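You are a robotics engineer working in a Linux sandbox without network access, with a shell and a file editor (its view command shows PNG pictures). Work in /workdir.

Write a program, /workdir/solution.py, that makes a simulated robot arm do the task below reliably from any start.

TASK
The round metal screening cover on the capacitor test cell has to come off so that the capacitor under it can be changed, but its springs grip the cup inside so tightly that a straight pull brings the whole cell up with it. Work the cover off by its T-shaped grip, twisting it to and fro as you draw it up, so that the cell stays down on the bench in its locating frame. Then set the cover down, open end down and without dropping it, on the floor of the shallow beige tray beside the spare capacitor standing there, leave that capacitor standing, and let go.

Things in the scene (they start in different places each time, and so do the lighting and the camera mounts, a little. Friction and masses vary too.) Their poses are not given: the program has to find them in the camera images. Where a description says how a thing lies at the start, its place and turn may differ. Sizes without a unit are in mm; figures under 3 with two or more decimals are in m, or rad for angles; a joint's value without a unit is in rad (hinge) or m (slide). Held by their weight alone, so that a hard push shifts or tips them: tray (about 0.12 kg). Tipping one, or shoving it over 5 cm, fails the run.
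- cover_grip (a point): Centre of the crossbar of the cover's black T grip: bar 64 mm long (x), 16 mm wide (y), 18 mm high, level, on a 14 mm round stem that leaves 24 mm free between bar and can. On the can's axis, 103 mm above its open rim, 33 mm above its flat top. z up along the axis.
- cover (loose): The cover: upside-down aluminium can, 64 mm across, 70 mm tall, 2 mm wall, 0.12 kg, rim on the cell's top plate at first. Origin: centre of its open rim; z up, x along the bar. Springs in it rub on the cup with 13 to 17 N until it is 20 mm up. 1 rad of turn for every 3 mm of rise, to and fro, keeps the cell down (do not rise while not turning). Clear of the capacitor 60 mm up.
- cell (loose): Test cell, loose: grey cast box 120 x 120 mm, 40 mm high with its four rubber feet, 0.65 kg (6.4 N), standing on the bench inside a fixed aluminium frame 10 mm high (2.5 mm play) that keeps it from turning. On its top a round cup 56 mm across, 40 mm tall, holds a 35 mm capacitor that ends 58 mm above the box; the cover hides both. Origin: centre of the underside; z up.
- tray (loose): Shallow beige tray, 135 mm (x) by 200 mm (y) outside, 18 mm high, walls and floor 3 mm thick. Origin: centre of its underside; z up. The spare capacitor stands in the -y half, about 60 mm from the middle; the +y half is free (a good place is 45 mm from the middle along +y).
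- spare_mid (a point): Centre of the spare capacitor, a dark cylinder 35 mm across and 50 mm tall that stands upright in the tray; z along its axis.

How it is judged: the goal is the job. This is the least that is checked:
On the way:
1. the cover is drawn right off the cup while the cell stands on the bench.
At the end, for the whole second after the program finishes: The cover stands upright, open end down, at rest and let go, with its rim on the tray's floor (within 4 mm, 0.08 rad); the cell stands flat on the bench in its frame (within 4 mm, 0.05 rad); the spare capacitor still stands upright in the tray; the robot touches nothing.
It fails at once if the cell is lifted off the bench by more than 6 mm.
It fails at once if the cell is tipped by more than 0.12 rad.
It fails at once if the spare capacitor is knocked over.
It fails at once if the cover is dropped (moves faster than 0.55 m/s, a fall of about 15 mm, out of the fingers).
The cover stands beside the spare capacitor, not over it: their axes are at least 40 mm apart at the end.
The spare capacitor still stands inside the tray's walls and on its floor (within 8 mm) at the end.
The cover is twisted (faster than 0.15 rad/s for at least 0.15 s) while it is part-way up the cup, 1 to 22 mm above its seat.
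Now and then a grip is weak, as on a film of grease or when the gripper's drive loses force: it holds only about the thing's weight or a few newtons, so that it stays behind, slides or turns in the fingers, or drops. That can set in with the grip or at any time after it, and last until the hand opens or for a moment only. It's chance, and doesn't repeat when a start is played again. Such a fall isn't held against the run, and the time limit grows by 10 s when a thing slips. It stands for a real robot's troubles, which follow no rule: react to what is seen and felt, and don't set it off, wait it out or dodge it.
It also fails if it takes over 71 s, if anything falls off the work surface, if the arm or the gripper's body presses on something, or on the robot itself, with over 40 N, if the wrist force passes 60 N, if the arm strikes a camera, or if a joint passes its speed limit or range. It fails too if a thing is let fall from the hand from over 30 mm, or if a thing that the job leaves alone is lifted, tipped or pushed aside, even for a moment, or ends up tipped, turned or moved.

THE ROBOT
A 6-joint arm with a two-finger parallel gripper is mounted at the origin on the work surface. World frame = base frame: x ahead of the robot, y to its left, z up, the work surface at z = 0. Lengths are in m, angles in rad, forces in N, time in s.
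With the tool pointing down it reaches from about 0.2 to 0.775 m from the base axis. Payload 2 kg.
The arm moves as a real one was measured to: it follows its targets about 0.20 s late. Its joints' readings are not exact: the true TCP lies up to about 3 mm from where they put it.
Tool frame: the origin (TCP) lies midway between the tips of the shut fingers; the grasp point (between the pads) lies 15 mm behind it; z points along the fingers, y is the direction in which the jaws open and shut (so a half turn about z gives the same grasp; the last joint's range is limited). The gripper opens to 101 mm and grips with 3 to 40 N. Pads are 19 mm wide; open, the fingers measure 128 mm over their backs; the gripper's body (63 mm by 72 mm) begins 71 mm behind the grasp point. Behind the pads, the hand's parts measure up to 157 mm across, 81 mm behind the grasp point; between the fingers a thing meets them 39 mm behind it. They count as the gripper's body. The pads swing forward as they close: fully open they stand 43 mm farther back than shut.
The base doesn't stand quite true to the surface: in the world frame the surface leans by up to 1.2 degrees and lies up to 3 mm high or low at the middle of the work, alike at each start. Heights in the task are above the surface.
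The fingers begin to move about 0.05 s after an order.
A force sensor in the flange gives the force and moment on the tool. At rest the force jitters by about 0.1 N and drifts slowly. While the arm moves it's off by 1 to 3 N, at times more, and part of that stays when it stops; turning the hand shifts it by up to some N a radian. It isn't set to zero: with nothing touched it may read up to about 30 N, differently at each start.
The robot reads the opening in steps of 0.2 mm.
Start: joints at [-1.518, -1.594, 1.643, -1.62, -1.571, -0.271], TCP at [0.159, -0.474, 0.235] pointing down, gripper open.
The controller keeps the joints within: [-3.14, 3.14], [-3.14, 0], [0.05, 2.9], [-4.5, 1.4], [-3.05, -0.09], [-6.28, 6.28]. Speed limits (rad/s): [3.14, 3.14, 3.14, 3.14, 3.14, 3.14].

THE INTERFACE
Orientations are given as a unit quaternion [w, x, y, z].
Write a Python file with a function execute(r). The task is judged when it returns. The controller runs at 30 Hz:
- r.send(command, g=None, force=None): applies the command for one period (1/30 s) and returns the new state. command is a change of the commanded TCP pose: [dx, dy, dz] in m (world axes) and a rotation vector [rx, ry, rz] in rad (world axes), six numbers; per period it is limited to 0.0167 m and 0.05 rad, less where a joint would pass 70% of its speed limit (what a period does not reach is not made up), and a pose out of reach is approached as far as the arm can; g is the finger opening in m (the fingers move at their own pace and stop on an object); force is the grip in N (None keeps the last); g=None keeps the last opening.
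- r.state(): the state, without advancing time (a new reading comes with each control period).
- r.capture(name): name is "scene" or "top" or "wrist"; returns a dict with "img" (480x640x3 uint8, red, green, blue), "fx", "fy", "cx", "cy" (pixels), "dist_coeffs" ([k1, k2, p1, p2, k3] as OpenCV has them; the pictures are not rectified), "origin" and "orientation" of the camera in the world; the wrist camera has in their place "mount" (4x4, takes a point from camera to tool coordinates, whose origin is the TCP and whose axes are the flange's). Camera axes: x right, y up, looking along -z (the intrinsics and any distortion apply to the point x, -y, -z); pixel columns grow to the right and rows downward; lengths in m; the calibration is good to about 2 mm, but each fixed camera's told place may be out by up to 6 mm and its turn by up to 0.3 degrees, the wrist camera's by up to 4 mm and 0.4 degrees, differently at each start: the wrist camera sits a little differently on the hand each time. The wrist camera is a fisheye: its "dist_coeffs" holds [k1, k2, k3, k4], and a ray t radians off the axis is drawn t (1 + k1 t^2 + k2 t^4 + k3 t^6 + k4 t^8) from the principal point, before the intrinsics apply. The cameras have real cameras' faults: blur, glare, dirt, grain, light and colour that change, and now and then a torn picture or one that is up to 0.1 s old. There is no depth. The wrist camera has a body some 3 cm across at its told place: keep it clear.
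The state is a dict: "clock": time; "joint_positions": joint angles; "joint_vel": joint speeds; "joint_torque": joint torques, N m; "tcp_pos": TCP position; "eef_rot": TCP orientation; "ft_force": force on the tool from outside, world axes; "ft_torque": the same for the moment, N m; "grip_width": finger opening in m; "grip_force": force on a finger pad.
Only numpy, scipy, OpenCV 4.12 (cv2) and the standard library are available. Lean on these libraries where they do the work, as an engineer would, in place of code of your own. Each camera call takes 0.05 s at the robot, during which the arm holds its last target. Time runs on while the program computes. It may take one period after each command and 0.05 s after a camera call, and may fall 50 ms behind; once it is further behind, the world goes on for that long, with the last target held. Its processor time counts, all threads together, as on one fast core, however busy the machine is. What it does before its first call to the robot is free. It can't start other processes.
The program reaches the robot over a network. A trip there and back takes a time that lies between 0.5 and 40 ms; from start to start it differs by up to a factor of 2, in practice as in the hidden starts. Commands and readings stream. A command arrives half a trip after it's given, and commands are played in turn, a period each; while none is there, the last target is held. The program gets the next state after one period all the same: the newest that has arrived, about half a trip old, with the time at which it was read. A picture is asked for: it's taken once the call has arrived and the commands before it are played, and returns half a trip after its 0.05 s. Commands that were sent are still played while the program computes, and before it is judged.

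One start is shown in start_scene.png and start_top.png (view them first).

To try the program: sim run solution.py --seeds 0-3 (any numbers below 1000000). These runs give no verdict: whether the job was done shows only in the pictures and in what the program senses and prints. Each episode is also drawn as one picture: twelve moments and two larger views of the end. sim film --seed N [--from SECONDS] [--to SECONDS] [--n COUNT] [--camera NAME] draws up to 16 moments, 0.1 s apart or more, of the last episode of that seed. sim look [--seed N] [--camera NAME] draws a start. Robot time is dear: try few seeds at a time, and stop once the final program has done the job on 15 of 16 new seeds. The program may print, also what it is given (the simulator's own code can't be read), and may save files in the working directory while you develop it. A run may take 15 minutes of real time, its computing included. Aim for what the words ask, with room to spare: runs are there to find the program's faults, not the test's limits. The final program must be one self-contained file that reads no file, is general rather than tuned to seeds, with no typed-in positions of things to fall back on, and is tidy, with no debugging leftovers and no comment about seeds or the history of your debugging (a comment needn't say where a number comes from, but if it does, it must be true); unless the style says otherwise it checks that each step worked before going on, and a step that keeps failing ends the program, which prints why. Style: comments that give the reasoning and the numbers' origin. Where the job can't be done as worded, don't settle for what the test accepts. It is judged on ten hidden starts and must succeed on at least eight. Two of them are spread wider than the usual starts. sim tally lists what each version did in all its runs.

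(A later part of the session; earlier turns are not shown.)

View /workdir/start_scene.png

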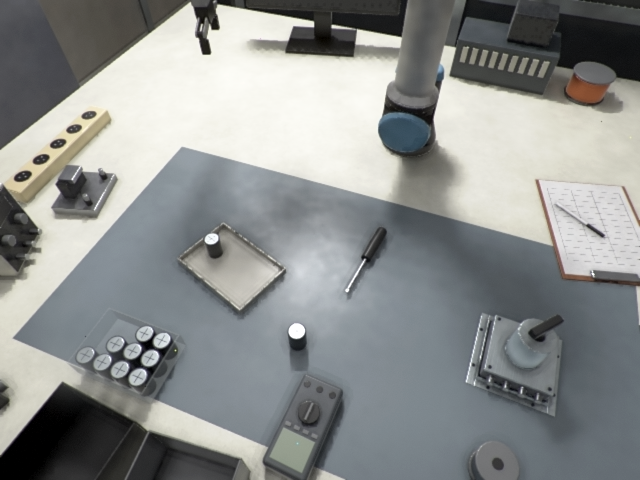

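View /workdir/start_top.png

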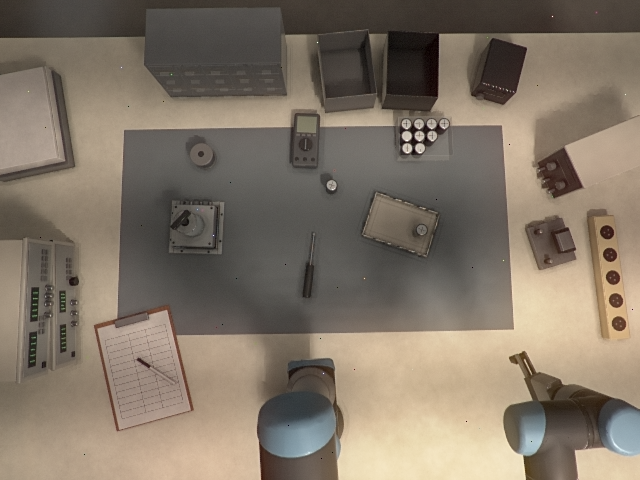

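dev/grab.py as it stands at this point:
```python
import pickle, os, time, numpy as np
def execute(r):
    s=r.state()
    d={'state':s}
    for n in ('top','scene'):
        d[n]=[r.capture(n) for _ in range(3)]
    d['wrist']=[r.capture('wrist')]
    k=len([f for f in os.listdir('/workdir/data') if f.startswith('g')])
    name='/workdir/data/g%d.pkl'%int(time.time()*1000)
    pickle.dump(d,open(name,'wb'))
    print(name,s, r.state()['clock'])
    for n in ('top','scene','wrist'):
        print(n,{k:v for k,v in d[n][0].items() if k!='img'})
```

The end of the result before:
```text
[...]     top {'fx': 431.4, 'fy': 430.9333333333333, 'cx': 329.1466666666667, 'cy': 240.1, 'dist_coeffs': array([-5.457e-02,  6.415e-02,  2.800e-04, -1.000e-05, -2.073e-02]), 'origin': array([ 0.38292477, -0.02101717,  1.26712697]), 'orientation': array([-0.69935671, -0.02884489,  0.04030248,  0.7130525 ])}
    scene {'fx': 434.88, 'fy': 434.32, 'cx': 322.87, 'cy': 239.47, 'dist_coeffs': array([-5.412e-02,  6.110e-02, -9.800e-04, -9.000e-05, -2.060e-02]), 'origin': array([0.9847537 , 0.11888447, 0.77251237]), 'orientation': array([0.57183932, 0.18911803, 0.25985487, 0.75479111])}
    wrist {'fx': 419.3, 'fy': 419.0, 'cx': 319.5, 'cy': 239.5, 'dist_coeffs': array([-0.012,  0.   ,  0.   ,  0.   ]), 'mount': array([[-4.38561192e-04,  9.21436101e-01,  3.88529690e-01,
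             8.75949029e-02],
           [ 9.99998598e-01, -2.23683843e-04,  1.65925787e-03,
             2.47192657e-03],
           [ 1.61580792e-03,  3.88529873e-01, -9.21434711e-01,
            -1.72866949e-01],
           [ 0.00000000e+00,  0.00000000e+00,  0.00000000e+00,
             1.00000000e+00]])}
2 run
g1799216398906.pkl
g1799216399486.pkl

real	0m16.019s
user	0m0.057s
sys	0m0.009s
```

```bash
cd /workdir; cat > dev/grab.py <<'E'
import pickle, time
def execute(r):
    d={'state':r.state()}
    for n in ('top','scene'):
        d[n]=[r.capture(n) for _ in range(3)]
    name='/workdir/data/g%d.pkl'%int(d['top'][0]['origin'][0]*1e7)
    pickle.dump(d,open(name,'wb')); print(name)
E
sim run dev/grab.py --seeds 2-9 | grep -v peaks; python3 -c "
import pickle,glob,cv2,numpy as np
fs=sorted(glob.glob('data/g*.pkl'))
im=[pickle.load(open(f,'rb'))['scene'][0]['img'][:,:,::-1] for f in fs[:9]]
cv2.imwrite('m.png',np.vstack([np.hstack(im[i:i+3]) for i in (0,3,6)]))"
```

View /workdir/m.png

```text
seed 2: ran (1.62 s)
  printed:
    /workdir/data/g3943364.pkl
seed 3: ran (1.63 s)
  printed:
    /workdir/data/g4073624.pkl
seed 4: ran (1.63 s)
  printed:
    /workdir/data/g3839688.pkl
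seed 5: ran (1.63 s)
  printed:
    /workdir/data/g3929089.pkl
seed 6: ran (1.63 s)
  printed:
    /workdir/data/g4200663.pkl
seed 7: ran (1.63 s)
  printed:
    /workdir/data/g3797754.pkl
seed 8: ran (1.64 s)
  printed:
    /workdir/data/g4148918.pkl
seed 9: ran (1.63 s)
  printed:
    /workdir/data/g3932745.pkl
8 run
```

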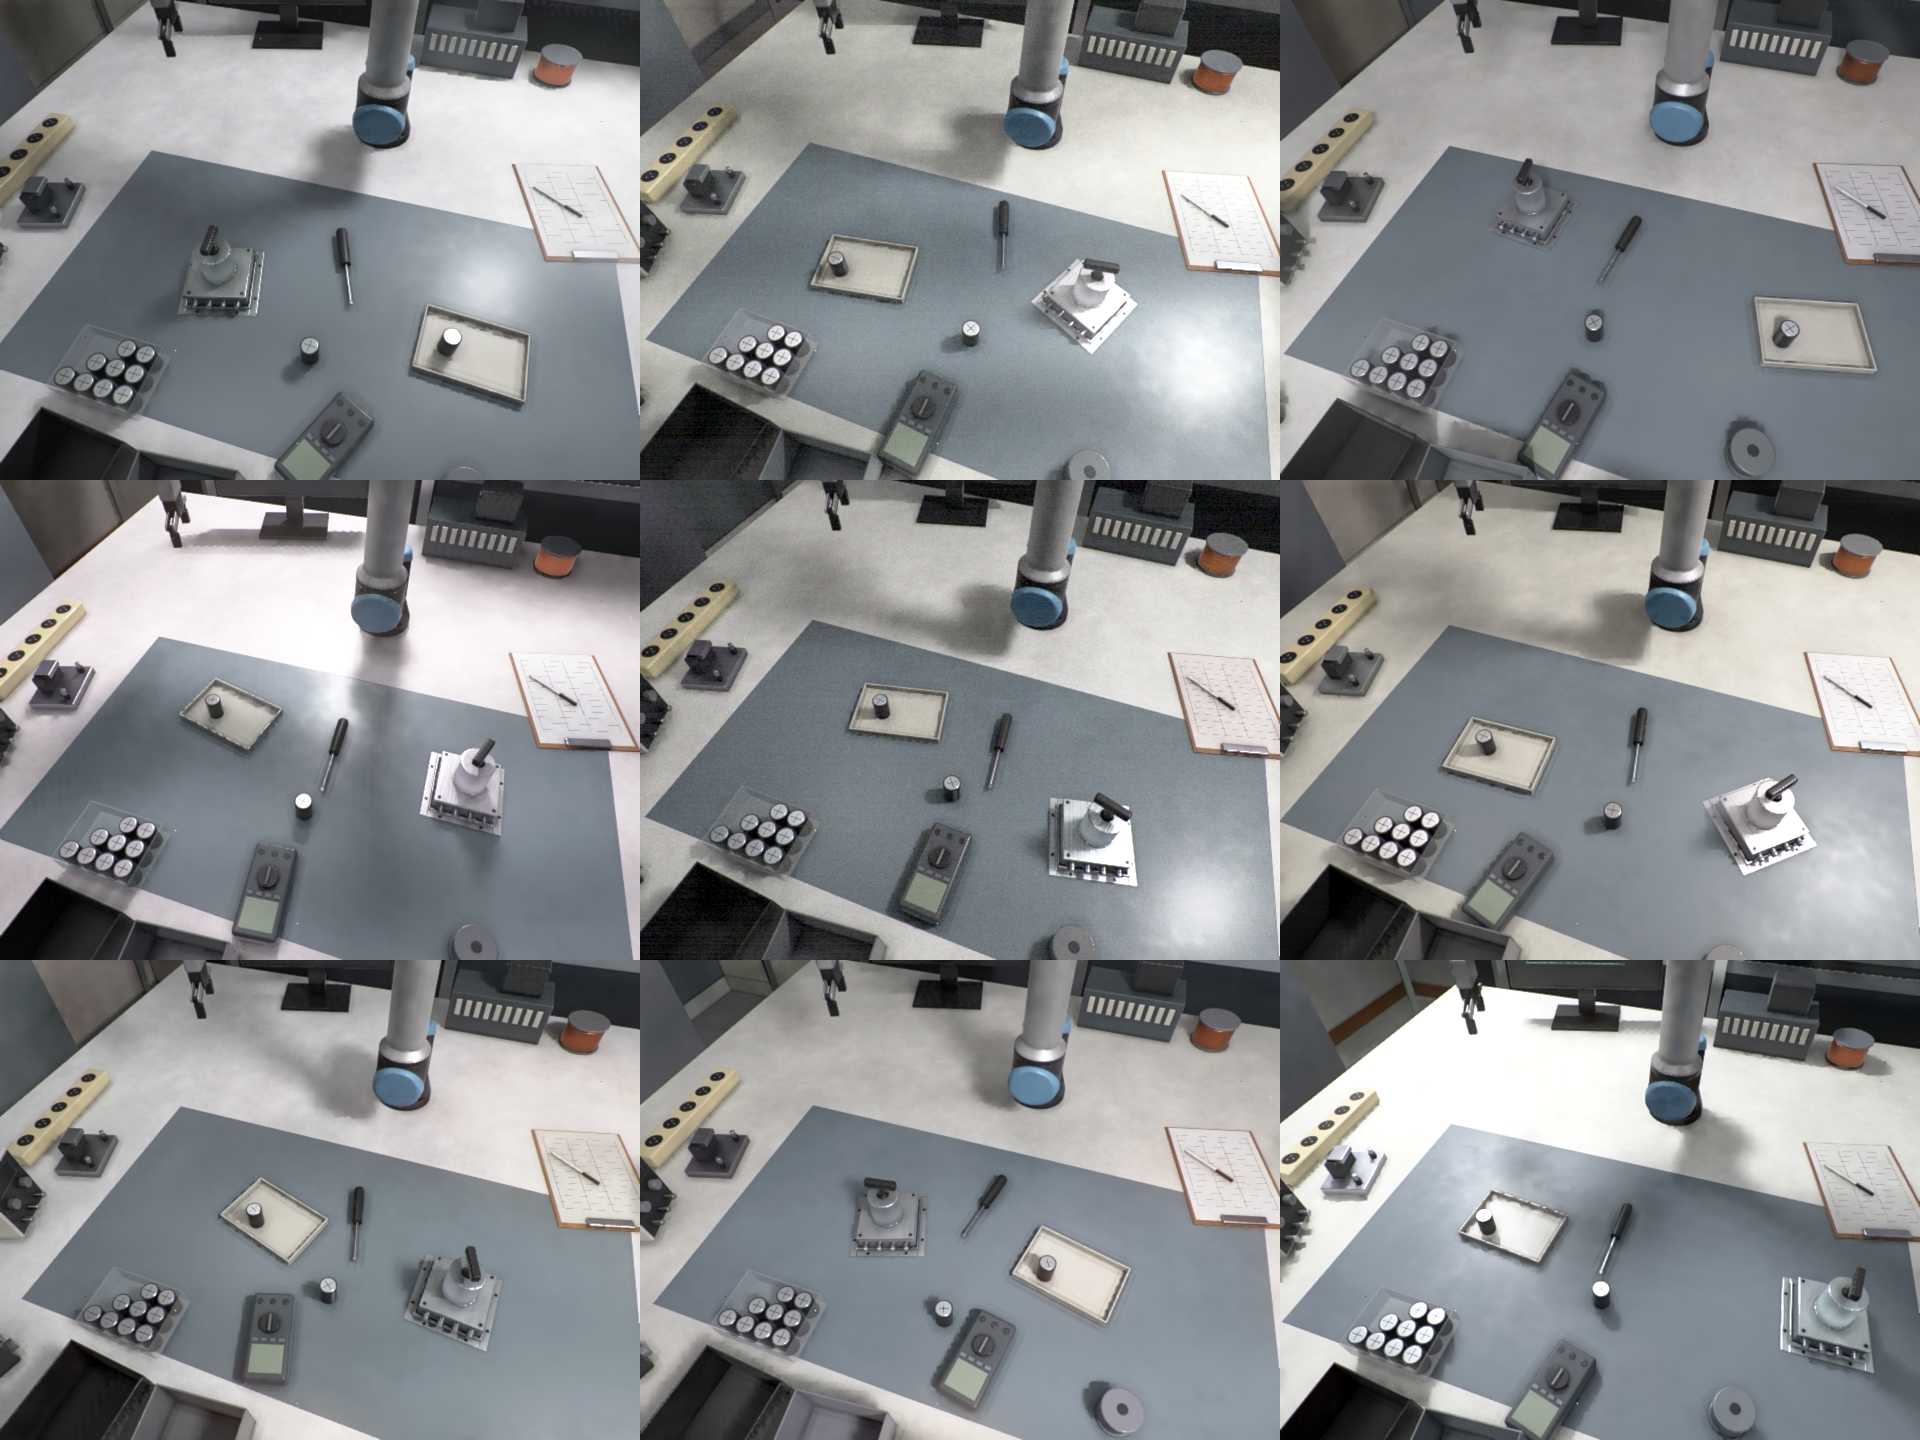

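```bash
cd /workdir; cat > dev/v0.py <<'E'
import pickle,glob,cv2,numpy as np
from scipy.spatial.transform import Rotation as Rot
def q2R(q): return Rot.from_quat([q[1],q[2],q[3],q[0]]).as_matrix()
def proj(c,P):
    p=(P-c['origin'])@q2R(c['orientation'])*[1,-1,-1]
    x,y=p[...,0]/p[...,2],p[...,1]/p[...,2]; k1,k2,p1,p2,k3=c['dist_coeffs']; r=x*x+y*y
    f=1+r*(k1+r*(k2+r*k3))
    return np.stack([(x*f+2*p1*x*y+p2*(r+2*x*x))*c['fx']+c['cx'],(y*f+p1*(r+2*y*y)+2*p2*x*y)*c['fy']+c['cy']],-1)
def ortho(c,z,res=.002):
    X,Y=np.meshgrid(np.arange(.15,.85,res),np.arange(-.6,.6,res),indexing='ij')
    m=proj(c,np.stack([X,Y,X*0+z],-1)).astype(np.float32)
    return cv2.remap(c['img'],m,None,cv2.INTER_LINEAR)
if __name__=='__main__':
    rows=[]
    for f in sorted(glob.glob('data/g*.pkl'))[:4]:
        d=pickle.load(open(f,'rb'))
        rows.append(np.hstack([ortho(d['top'][0],.018),ortho(d['top'][0],.15),ortho(d['scene'][0],.15)]))
    cv2.imwrite('m.png',np.vstack(rows)[:,:,::-1])
E
python3 dev/v0.py
```

View /workdir/m.png

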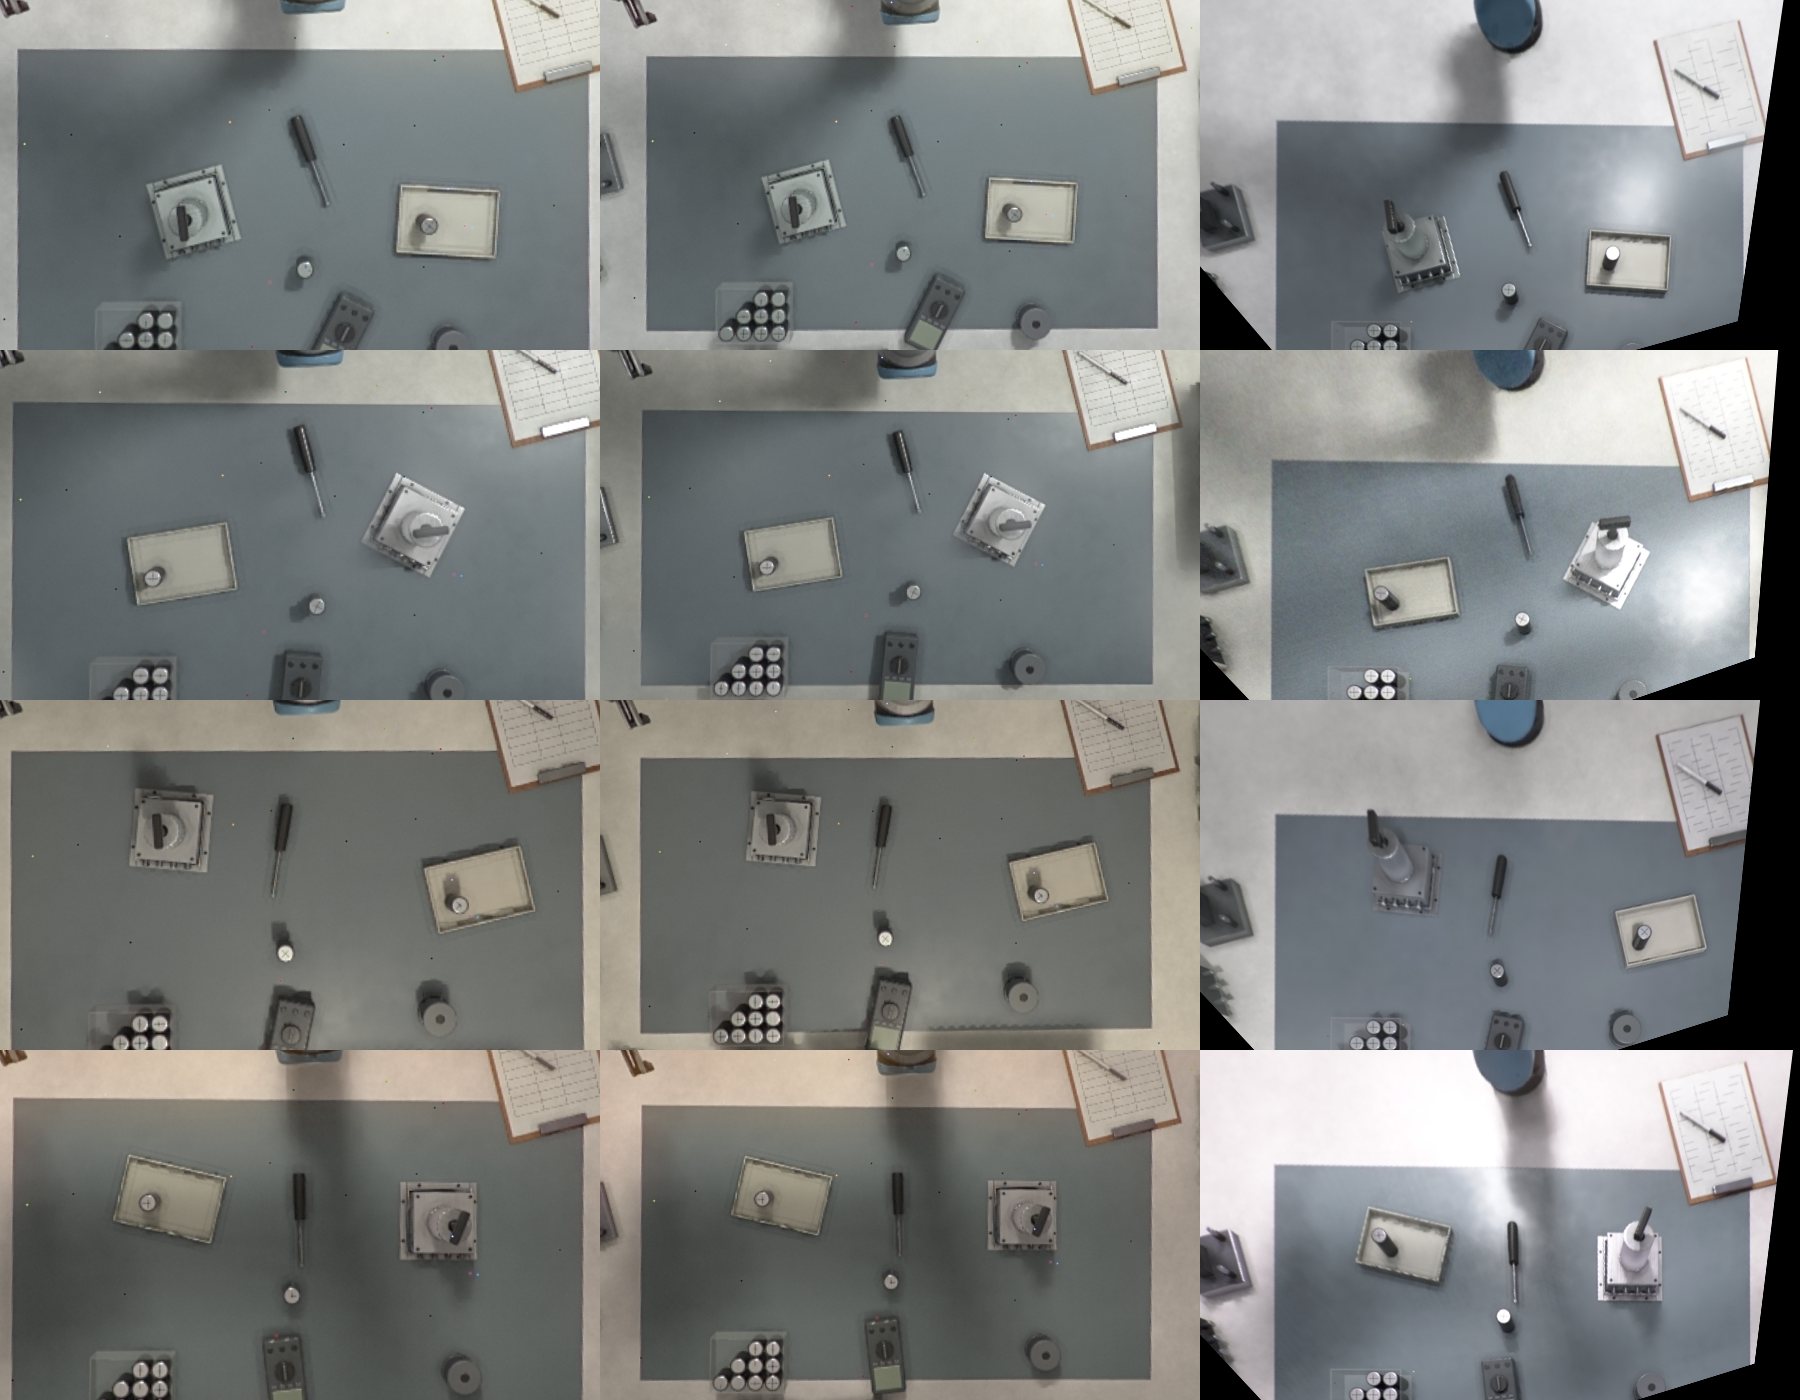

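```bash
cd /workdir; cat > dev/vis.py <<'E'
import cv2
import numpy as np
from scipy.optimize import least_squares
from scipy.spatial.transform import Rotation

cv2.setNumThreads(1)

BAR = np.array([0.064, 0.016, 0.018])
BAR_Z = 0.103
CAN_R, CAN_H = 0.032, 0.070
CELL_W, CELL_H = 0.120, 0.040
TRAY = np.array([0.135, 0.200, 0.018])
TRAY_FLOOR = 0.003
SPARE_R, SPARE_H = 0.0175, 0.050

def rotation(q):
    return Rotation.from_quat(q, scalar_first=True).as_matrix()

def rot_z(a):
    c, s = np.cos(a), np.sin(a)
    return np.array([[c, -s, 0], [s, c, 0], [0, 0, 1.0]])

class View:
    def __init__(self, shot, state=None):
        self.img = shot["img"]
        self.f = np.array([shot["fx"], shot["fy"]])
        self.c = np.array([shot["cx"], shot["cy"]])
        self.k = np.asarray(shot["dist_coeffs"], float)
        self.fisheye = "mount" in shot
        if self.fisheye:
            mount = np.asarray(shot["mount"])
            self.tool = rotation(state["eef_rot"])
            self.R = self.tool @ mount[:3, :3]
            self.origin = state["tcp_pos"] + self.tool @ mount[:3, 3]
        else:
            self.R, self.origin = rotation(shot["orientation"]), np.asarray(shot["origin"])

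    def project(self, points):
        p = (points - self.origin) @ self.R * [1, -1, -1]
        x, y = p[..., 0] / p[..., 2], p[..., 1] / p[..., 2]
        rr = x * x + y * y
        if self.fisheye:
            radius = np.sqrt(rr) + 1e-12
            t = np.arctan(radius)
            g = t * np.polyval([*self.k[::-1], 1], t * t) / radius
            u, v = x * g, y * g
        else:
            k1, k2, p1, p2, k3 = self.k
            g = 1 + rr * (k1 + rr * (k2 + rr * k3))
            u = x * g + 2 * p1 * x * y + p2 * (rr + 2 * x * x)
            v = y * g + 2 * p2 * x * y + p1 * (rr + 2 * y * y)
        return np.stack([u, v], -1) * self.f + self.c

class Grid:
    def __init__(self, low, high, step):
        self.step = step
        self.xs, self.ys = (np.arange(a, b, step) for a, b in zip(low, high))

    def plan(self, view, z):
        x, y = np.meshgrid(self.xs, self.ys)
        px = view.project(np.stack([x, y, np.full_like(x, z)], -1)).astype(np.float32)
        img = cv2.remap(view.img, px, None, cv2.INTER_LINEAR, borderMode=cv2.BORDER_REPLICATE)
        return np.log(img.astype(np.float32) + 10)

    def kernel_xy(self, reach, yaw=0.0):
        n = int(reach / self.step) + 2
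        x, y = np.meshgrid(*[np.arange(-n, n + 1) * self.step] * 2)
        c, s = np.cos(yaw), np.sin(yaw)
        return c * x + s * y, c * y - s * x

    def box(self, yaw, size, at=(0, 0)):
        u, v = self.kernel_xy(np.hypot(*(np.abs(at) + np.array(size) / 2)), yaw)
        k = (np.clip((size[0] / 2 - abs(u - at[0])) / self.step + 0.5, 0, 1)
             * np.clip((size[1] / 2 - abs(v - at[1])) / self.step + 0.5, 0, 1))
        return (k / k.sum()).astype(np.float32)

    def peak(self, score):
        j, i = np.unravel_index(np.argmax(score), score.shape)
        return np.array([self.xs[i], self.ys[j]]), float(score[j, i])

def edge_field(plan):
    plan = cv2.GaussianBlur(plan, (0, 0), 0.7)
    gx, gy = (cv2.Sobel(plan, -1, *d, scale=1 / 8) for d in ((1, 0), (0, 1)))
    norm = (gx * gx + gy * gy).mean(-1) + 0.025 ** 2
    return (gx * gx - gy * gy).mean(-1) / norm, (2 * gx * gy).mean(-1) / norm

def outline_score(grid, field, size, yaw):
    along = np.cos(2 * yaw) * field[0] + np.sin(2 * yaw) * field[1]
    w, h, t = size[0], size[1], 2*grid.step
    ends = grid.box(yaw, (t, h), (w / 2, 0))
    sides = grid.box(yaw, (w, t), (0, h / 2))
    kernel = (ends + ends[::-1, ::-1] - pad_to(sides + sides[::-1, ::-1], ends)) / 4
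    return cv2.filter2D(along, -1, kernel)
E
cat > dev/t1.py <<'E'
import sys,pickle,glob,time; sys.path.insert(0,'dev')
from vis import *
def load(f):
    d=pickle.load(open(f,'rb')); out=[]
    for n in ('top','scene'):
        s=dict(d[n][0]); s['img']=np.median([x['img'] for x in d[n]],0).astype(np.uint8); out.append(View(s))
    return out
def outline(grid,field,size,yaw):
    u,v=grid.kernel_xy(np.hypot(*size)/2+grid.step*2,yaw)
    du,dv=abs(u)-size[0]/2,abs(v)-size[1]/2
    k=np.exp(-.5*(du/grid.step)**2)*(dv<0)-np.exp(-.5*(dv/grid.step)**2)*(du<0)
    return cv2.filter2D(np.cos(2*yaw)*field[0]+np.sin(2*yaw)*field[1],-1,(k/abs(k).sum()).astype(np.float32))
def barscore(grid,plan,yaw):
    g=plan.mean(-1)
    core=cv2.filter2D(g,-1,grid.box(yaw,(.058,.014)))
    fl=[cv2.filter2D(g,-1,grid.box(yaw,(.058,.008),(0,s*.019))) for s in (1,-1)]
    fl+=[cv2.filter2D(g,-1,grid.box(yaw,(.008,.014),(s*.042,0))) for s in (1,-1)]
    return np.min(fl,0)-core
if __name__=='__main__':
  G=Grid((.15,-.62),(.86,.62),.004); rows=[]
  for f in sorted(glob.glob('data/g*.pkl')):
    vs=load(f); t=time.process_time()
    sp=lambda s:cv2.dilate(s,np.ones((3,3)))
    fs=[edge_field(G.plan(v,.015)) for v in vs]
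    T=np.max([np.mean([sp(outline(G,x,TRAY[:2]-.002,a)) for x in fs],0) for a in np.arange(0,np.pi,np.pi/48)],0)
    t1=time.process_time()
    fs=[edge_field(G.plan(v,.04)) for v in vs]
    C=np.max([np.mean([sp(outline(G,x,np.array([.12,.12]),a)) for x in fs],0) for a in np.arange(0,np.pi/2,np.pi/32)],0)
    ps=[G.plan(v,.145) for v in vs]
    B=np.max([np.min([sp(barscore(G,p,a)) for p in ps],0) for a in np.arange(0,np.pi,np.pi/16)],0)
    o=f[5:14]+' %.2f %.2f'%(t1-t,time.process_time()-t1)
    for S in (T,C,B):
        p,s=G.peak(S); x,y=np.meshgrid(G.xs,G.ys); p2,s2=G.peak(np.where(np.hypot(x-p[0],y-p[1])>.06,S,-9))
        o+=' | %s %.2f (%.2f)'%(p.round(3),s,s2)
    print(o)
E
python3 dev/t1.py
```

```text
g17992163 1.05 1.29 | [0.598 0.292] 0.77 (0.45) | [ 0.578 -0.22 ] 0.55 (0.50) | [ 0.854 -0.272] 0.38 (0.32)
g17992163 1.06 1.31 | [ 0.574 -0.252] 0.75 (0.48) | [ 0.574 -0.204] 0.60 (0.52) | [ 0.81  -0.256] 0.42 (0.30)
g3797754. 0.98 1.31 | [0.53 0.36] 0.71 (0.45) | [0.526 0.384] 0.48 (0.46) | [ 0.406 -0.256] 0.45 (0.34)
g3839688. 1.06 1.31 | [ 0.45  -0.268] 0.69 (0.51) | [0.49 0.28] 0.57 (0.51) | [0.486 0.284] 0.55 (0.36)
g3929089. 0.98 1.39 | [ 0.462 -0.228] 0.80 (0.42) | [0.61  0.248] 0.57 (0.52) | [0.61  0.244] 0.46 (0.34)
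g3932745. 1.08 1.41 | [ 0.59  -0.248] 0.75 (0.43) | [ 0.598 -0.268] 0.55 (0.54) | [0.562 0.296] 0.48 (0.41)
g3943364. 1.07 1.40 | [ 0.53  -0.172] 0.72 (0.43) | [ 0.526 -0.2  ] 0.51 (0.49) | [0.586 0.236] 0.47 (0.45)
g4073624. 1.08 1.36 | [0.542 0.184] 0.71 (0.45) | [ 0.546 -0.212] 0.54 (0.46) | [ 0.55  -0.216] 0.40 (0.34)
g4148918. 1.03 1.35 | [ 0.538 -0.256] 0.72 (0.44) | [0.554 0.4  ] 0.65 (0.55) | [0.554 0.4  ] 0.36 (0.32)
g4200663. 1.04 1.38 | [ 0.662 -0.152] 0.72 (0.49) | [ 0.674 -0.108] 0.51 (0.48) | [0.478 0.304] 0.56 (0.35)
```

```bash
cd /workdir; cat > dev/t2.py <<'E'
import sys; sys.path.insert(0,'dev')
from t1 import *
def circle(grid,field,r):
    u,v=grid.kernel_xy(r+grid.step*2); d=np.hypot(u,v); a=np.arctan2(v,u)
    k=np.exp(-.5*((d-r)/grid.step)**2); k/=k.sum()
    return cv2.filter2D(field[0],-1,(k*np.cos(2*a)).astype(np.float32))+cv2.filter2D(field[1],-1,(k*np.sin(2*a)).astype(np.float32))
G=Grid((.15,-.62),(.86,.62),.004); rows=[]
x,y=np.meshgrid(G.xs,G.ys)
for f in sorted(glob.glob('data/g*.pkl')):
    vs=load(f); t=time.process_time()
    sp=lambda s:cv2.dilate(s,np.ones((3,3)))
    fs=[edge_field(G.plan(v,.04)) for v in vs]
    f0=[edge_field(G.plan(v,.003)) for v in vs]
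    A=np.arange(0,np.pi/2,np.pi/24)
    C=np.array([np.mean([sp(outline(G,x,np.array([.12,.12]),a)) for x in fs],0) for a in A])
    F=np.array([np.mean([sp(outline(G,x,np.array([.153,.153]),a)) for x in f0],0) for a in A])
    ps=[G.plan(v,.145) for v in vs]
    B=np.max([np.min([sp(barscore(G,p,a)) for p in ps],0) for a in np.arange(0,np.pi,np.pi/16)],0)
    K=np.mean([sp(circle(G,edge_field(G.plan(v,.11)),.032)) for v in vs],0)
    o=f[5:14]
    for S in ((C+F).max(0)/2,K,C.max(0)+np.clip(B,0,.35),(C+F).max(0)/2+np.clip(B,0,.35),(C+F).max(0)/2+np.clip(B,0,.35)+K):
        p,s=G.peak(S); p2,s2=G.peak(np.where(np.hypot(x-p[0],y-p[1])>.06,S,-9))
        o+=' | %.3f %.3f %.2f (%.2f)'%(*p,s,s2)
    print(o,p2.round(2))
    v=vs[1]; c=v.project(np.array([*p,.08])).astype(int); a=cv2.getRectSubPix(v.img,(130,130),tuple(map(float,c)))
    v=vs[0]; c=v.project(np.array([*p,.08])).astype(int); b=cv2.getRectSubPix(v.img,(90,90),tuple(map(float,c)))
    rows.append(np.vstack([cv2.resize(i,(380,380),interpolation=cv2.INTER_CUBIC) for i in (a,b)]))
cv2.imwrite('m.png',np.vstack([np.hstack(rows[:5]),np.hstack(rows[5:])])[:,:,::-1])
E
python3 dev/t2.py
```

View /workdir/m.png

```text
g17992163 | 0.606 0.308 0.51 (0.50) | 0.834 0.064 0.37 (0.30) | 0.574 -0.220 0.87 (0.51) | 0.578 -0.220 0.82 (0.51) | 0.578 -0.220 1.10 (0.60) [0.61 0.32]
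g17992163 | 0.566 -0.208 0.48 (0.47) | 0.846 0.004 0.39 (0.32) | 0.498 0.228 0.79 (0.61) | 0.498 0.228 0.76 (0.48) | 0.498 0.224 1.02 (0.63) [ 0.58 -0.28]
g3797754. | 0.522 0.380 0.44 (0.38) | 0.782 0.252 0.38 (0.34) | 0.406 -0.256 0.79 (0.47) | 0.406 -0.256 0.70 (0.44) | 0.402 -0.256 1.03 (0.56) [ 0.81 -0.26]
g3839688. | 0.494 0.280 0.50 (0.42) | 0.814 -0.020 0.50 (0.37) | 0.490 0.280 0.92 (0.62) | 0.494 0.280 0.85 (0.48) | 0.494 0.284 1.14 (0.61) [ 0.82 -0.02]
g3929089. | 0.614 0.248 0.48 (0.45) | 0.790 0.000 0.55 (0.35) | 0.610 0.248 0.89 (0.53) | 0.614 0.248 0.83 (0.47) | 0.606 0.244 1.02 (0.82) [0.79 0.01]
g3932745. | 0.566 0.300 0.49 (0.48) | 0.802 -0.076 0.38 (0.31) | 0.566 0.296 0.88 (0.56) | 0.566 0.300 0.84 (0.50) | 0.566 0.296 1.14 (0.66) [ 0.59 -0.26]
g3943364. | 0.522 -0.200 0.43 (0.41) | 0.794 -0.056 0.45 (0.34) | 0.586 0.240 0.82 (0.51) | 0.586 0.244 0.75 (0.47) | 0.586 0.236 1.06 (0.69) [ 0.79 -0.05]
g4073624. | 0.554 -0.216 0.44 (0.41) | 0.786 0.056 0.42 (0.41) | 0.546 -0.212 0.88 (0.54) | 0.554 -0.216 0.79 (0.41) | 0.542 -0.212 1.16 (0.64) [0.79 0.06]
g4148918. | 0.554 0.400 0.56 (0.48) | 0.806 -0.016 0.32 (0.32) | 0.554 0.400 1.00 (0.56) | 0.554 0.400 0.91 (0.52) | 0.554 0.408 1.16 (0.62) [ 0.54 -0.27]
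g4200663. | 0.666 -0.120 0.43 (0.43) | 0.470 0.316 0.38 (0.38) | 0.470 0.300 0.80 (0.65) | 0.474 0.304 0.78 (0.44) | 0.474 0.312 1.13 (0.63) [ 0.67 -0.17]
```

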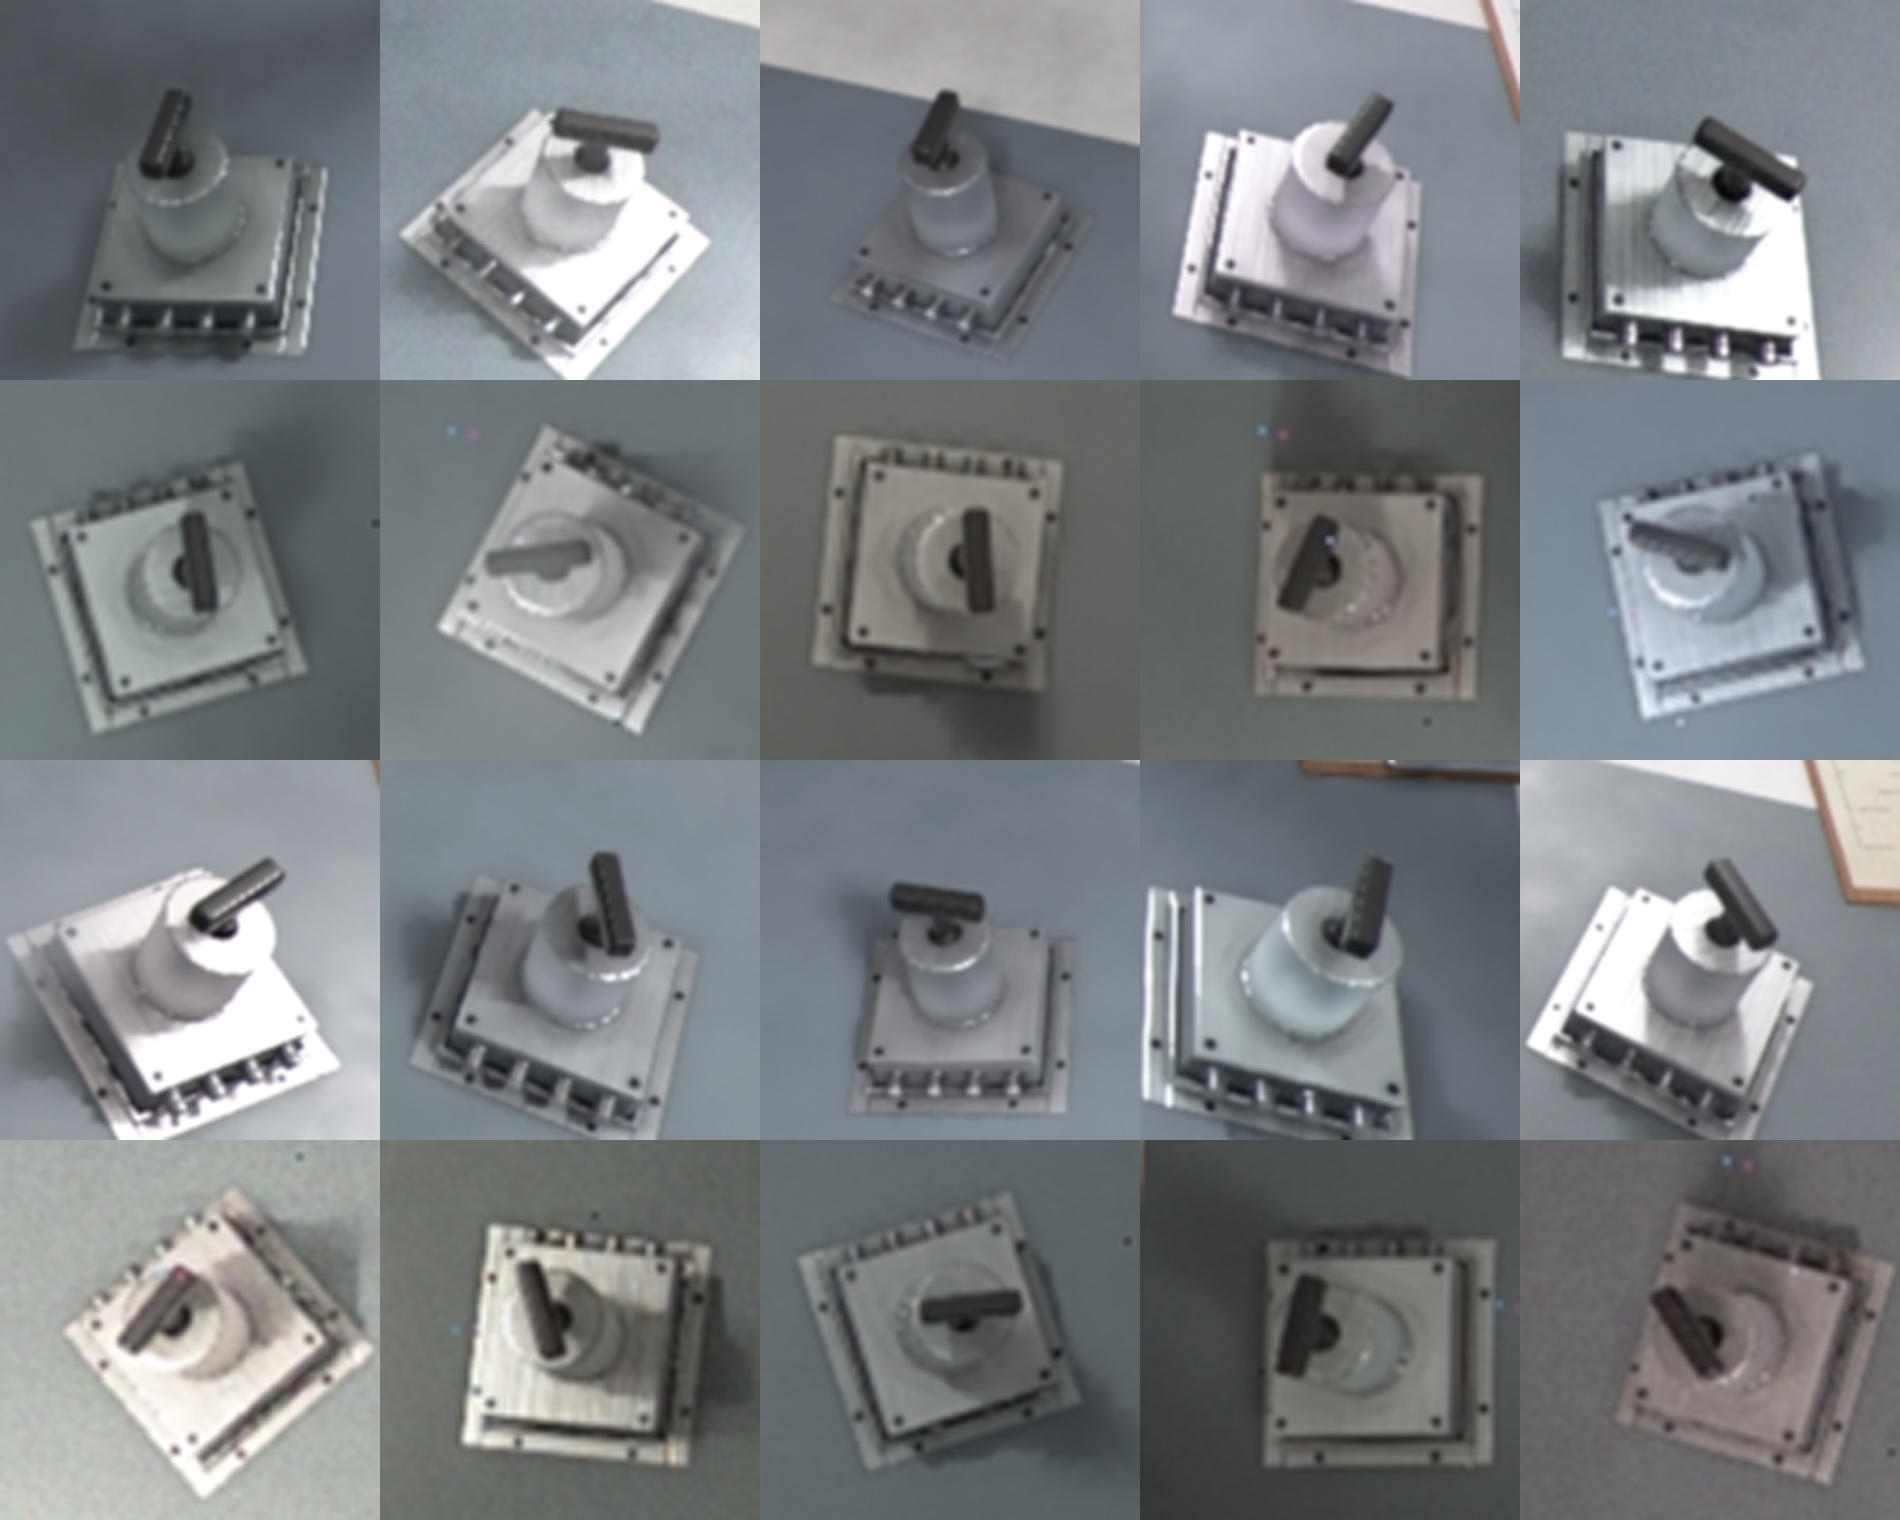

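```bash
cd /workdir; python3 - <<'E'
s=open('dev/vis.py').read()
s=s[:s.index('def outline_score')]
s+='''
def outline(grid,field,size,yaw):
    u,v=grid.kernel_xy(np.hypot(*size)/2+grid.step*2,yaw)
    du,dv=abs(u)-size[0]/2,abs(v)-size[1]/2
    k=np.exp(-.5*(du/grid.step)**2)*(dv<0)-np.exp(-.5*(dv/grid.step)**2)*(du<0)
    return cv2.filter2D(np.cos(2*yaw)*field[0]+np.sin(2*yaw)*field[1],-1,(k/abs(k).sum()).astype(np.float32))
def barscore(grid,plan,yaw):
    g=plan.mean(-1)
    core=cv2.filter2D(g,-1,grid.box(yaw,(.058,.014)))
    fl=[cv2.filter2D(g,-1,grid.box(yaw,(.058,.008),(0,s*.019))) for s in (1,-1)]
    fl+=[cv2.filter2D(g,-1,grid.box(yaw,(.008,.014),(s*.042,0))) for s in (1,-1)]
    return np.min(fl,0)-core
'''
open('dev/vis.py','w').write(s)
E
cat > dev/log_tail.py <<'E'

import pickle as _pickle
_execute = execute
class _Log:
    def __init__(s, r): s.r=r; s.steps=[]; s.shots=[]
    def state(s): return s.r.state()
    def send(s, c, g=None, force=None):
        st=s.r.send(c,g=g,force=force); s.steps.append((np.array(c),g,force,st)); return st
    def capture(s,n):
        c=s.r.capture(n); s.shots.append((n,c,s.r.state())); return c
def execute(r):
    L=_Log(r)
    try: _execute(L)
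    finally:
        key=[c for n,c,_ in L.shots if n=='top'][0]['origin'][0]
        name='/workdir/data/r%d.pkl'%int(key*1e7)
        print(name, 'end clock', r.state()['clock'])
        _pickle.dump((L.steps,L.shots),open(name,'wb'))
E
cat > dev/e1.py <<'E'
DT=1/30
class Arm:
    def __init__(s,r):
        s.r=r; s.state=r.state(); s.pos=s.state['tcp_pos'].copy(); s.R=rotation(s.state['eef_rot']); s.yaw=np.arctan2(s.R[1,0],s.R[0,0])
    def step(s,pos,yaw,g=None,force=None):
        R=rot_z(yaw)@np.diag([1.,-1,-1])
        s.state=s.r.send(np.r_[pos-s.pos,Rotation.from_matrix(R@s.R.T).as_rotvec()],g=g,force=force)
        s.pos,s.yaw,s.R=np.array(pos),yaw,R
    def move(s,pos,yaw,v=.35,w=1.35):
        p0,y0=s.pos,s.yaw
        n=int(max(np.linalg.norm(pos-p0)/v,abs(yaw-y0)/w)/DT)+1
        prof=np.cumsum(np.convolve(np.ones(n),np.ones(9))); prof/=prof[-1]
        for t in prof: s.step(p0+t*(pos-p0),y0+t*(yaw-y0))
    def wait(s,t,**k):
        for _ in range(int(t/DT)): s.step(s.pos,s.yaw,**k)
def execute(r):
    vs=[]
    for n in ('top','scene'):
        sh=[r.capture(n) for _ in range(3)]
        vs.append(View(dict(sh[0],img=np.median([x['img'] for x in sh],0).astype(np.uint8))))
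    G=Grid((.15,-.62),(.86,.62),.004)
    sp=lambda s:cv2.dilate(s,np.ones((3,3)))
    fs=[edge_field(G.plan(v,.04)) for v in vs]
    C=np.max([np.mean([sp(outline(G,x,np.array([.12,.12]),a)) for x in fs],0) for a in np.arange(0,np.pi/2,np.pi/24)],0)
    ps=[G.plan(v,.145) for v in vs]
    A=np.arange(0,np.pi,np.pi/16)
    B=np.array([np.min([sp(barscore(G,p,a)) for p in ps],0) for a in A])
    S=C+np.clip(B.max(0),0,.35)
    p,sc=G.peak(S); j,i=np.unravel_index(S.argmax(),S.shape); a=A[B[:,j,i].argmax()]
    a=(a+np.pi/2)%np.pi-np.pi/2
    print(p,sc,a,r.state()['clock'])
    arm=Arm(r)
    arm.move(np.r_[p,.235],a-np.pi/2)
    for d in (-1,-.5,0,.5,1):
        arm.move(np.r_[p,.18],a+d*np.pi/2); arm.wait(.6); r.capture('wrist'); print(arm.state['tcp_pos']-arm.pos,arm.state['ft_force'])
    arm.move(np.r_[p,.21],arm.yaw)
    for g in (.04,.016,0):
        arm.wait(1.2,g=g,force=40); r.capture('wrist')
E
cat dev/vis.py dev/e1.py dev/log_tail.py > dev/run.py; sim run dev/run.py --seeds 0-2
```

```text
seed 0: ran (15.73 s, 0.26 s of it while the program computed)
  peaks (forces smoothed over 0.04 s; joint_speed as a share of its limit): {'wrist_N': 1.17, 'joint_speed': 0.59}
  printed:
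    [0.498 0.228] 0.7926819073911463 -1.5707963267948966 0.5833
    [ 2.16395962e-06 -7.43371625e-06  9.91096467e-05] [ 10.88634316  -5.70102841 -13.73070953]
    [-1.74240218e-06 -5.74263814e-06  4.32491634e-07] [ 11.64932462   1.73044011 -13.6534869 ]
    [2.64400916e-06 3.20407549e-06 4.50747228e-06] [  6.9176174    7.77069022 -13.9549194 ]
    [7.77934622e-06 1.06303130e-05 6.90759773e-06] [  0.01423933   8.27916277 -13.70594151]
    [ 1.99451190e-06  3.08442072e-06 -6.48925853e-06] [ -5.93513162   3.77922559 -13.37678479]
    /workdir/data/r4005024.pkl end clock 14.4333
seed 1: ran (14.91 s, 0.23 s of it while the program computed)
  peaks (forces smoothed over 0.04 s; joint_speed as a share of its limit): {'wrist_N': 1.15, 'joint_speed': 0.4}
  printed:
    [ 0.574 -0.22 ] 0.8711811166450419 0.39269908169872414 0.575
    [-8.99957079e-06 -8.19087440e-06  1.03281789e-04] [ 1.77616835 -7.53777881 -3.20401184]
    [3.11854223e-06 1.06536131e-05 5.33597106e-06] [ 3.72368127 -3.26696647 -3.28480197]
    [3.11854223e-06 1.06536131e-05 5.33597106e-06] [ 1.83692957  1.68641245 -3.25679674]
    [ 4.41103222e-06  4.99362040e-06 -6.63230230e-07] [-2.0115775   3.62340726 -2.93307295]
    [-3.27974957e-06  6.25899899e-06 -7.71291108e-06] [-6.76848251  2.10939736 -3.14313113]
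    /workdir/data/r3829247.pkl end clock 13.6083
seed 2: ran (15.9 s, 0.24 s of it while the program computed)
  peaks (forces smoothed over 0.04 s; joint_speed as a share of its limit): {'wrist_N': 1.16, 'joint_speed': 0.4}
  printed:
    [0.586 0.24 ] 0.8235537844008952 0.19634954084936207 0.5667
    [-1.26712037e-05 -4.32874895e-07  9.30770185e-05] [ -0.19095939  -3.53365137 -11.43923077]
    [-7.90464281e-06 -3.65209392e-06 -5.50449764e-06] [ -0.17379914  -1.79360499 -11.41757702]
    [-1.92949341e-06 -1.07214029e-05  3.54742329e-07] [ -1.35301125  -0.18207921 -11.49246015]
    [-1.66225790e-05  9.30086209e-06 -7.39628448e-06] [ -2.73486996  -0.04514973 -11.7344817 ]
    [-4.04212149e-06 -1.10959970e-05 -6.19629379e-06] [ -4.28570466  -0.5226145  -11.69850244]
    /workdir/data/r3943364.pkl end clock 14.6
seed 0 drawn, picture: /workdir/pics/film_13_0.png
seed 1 drawn, picture: /workdir/pics/film_13_1.png
seed 2 drawn, picture: /workdir/pics/film_13_2.png
3 run
```

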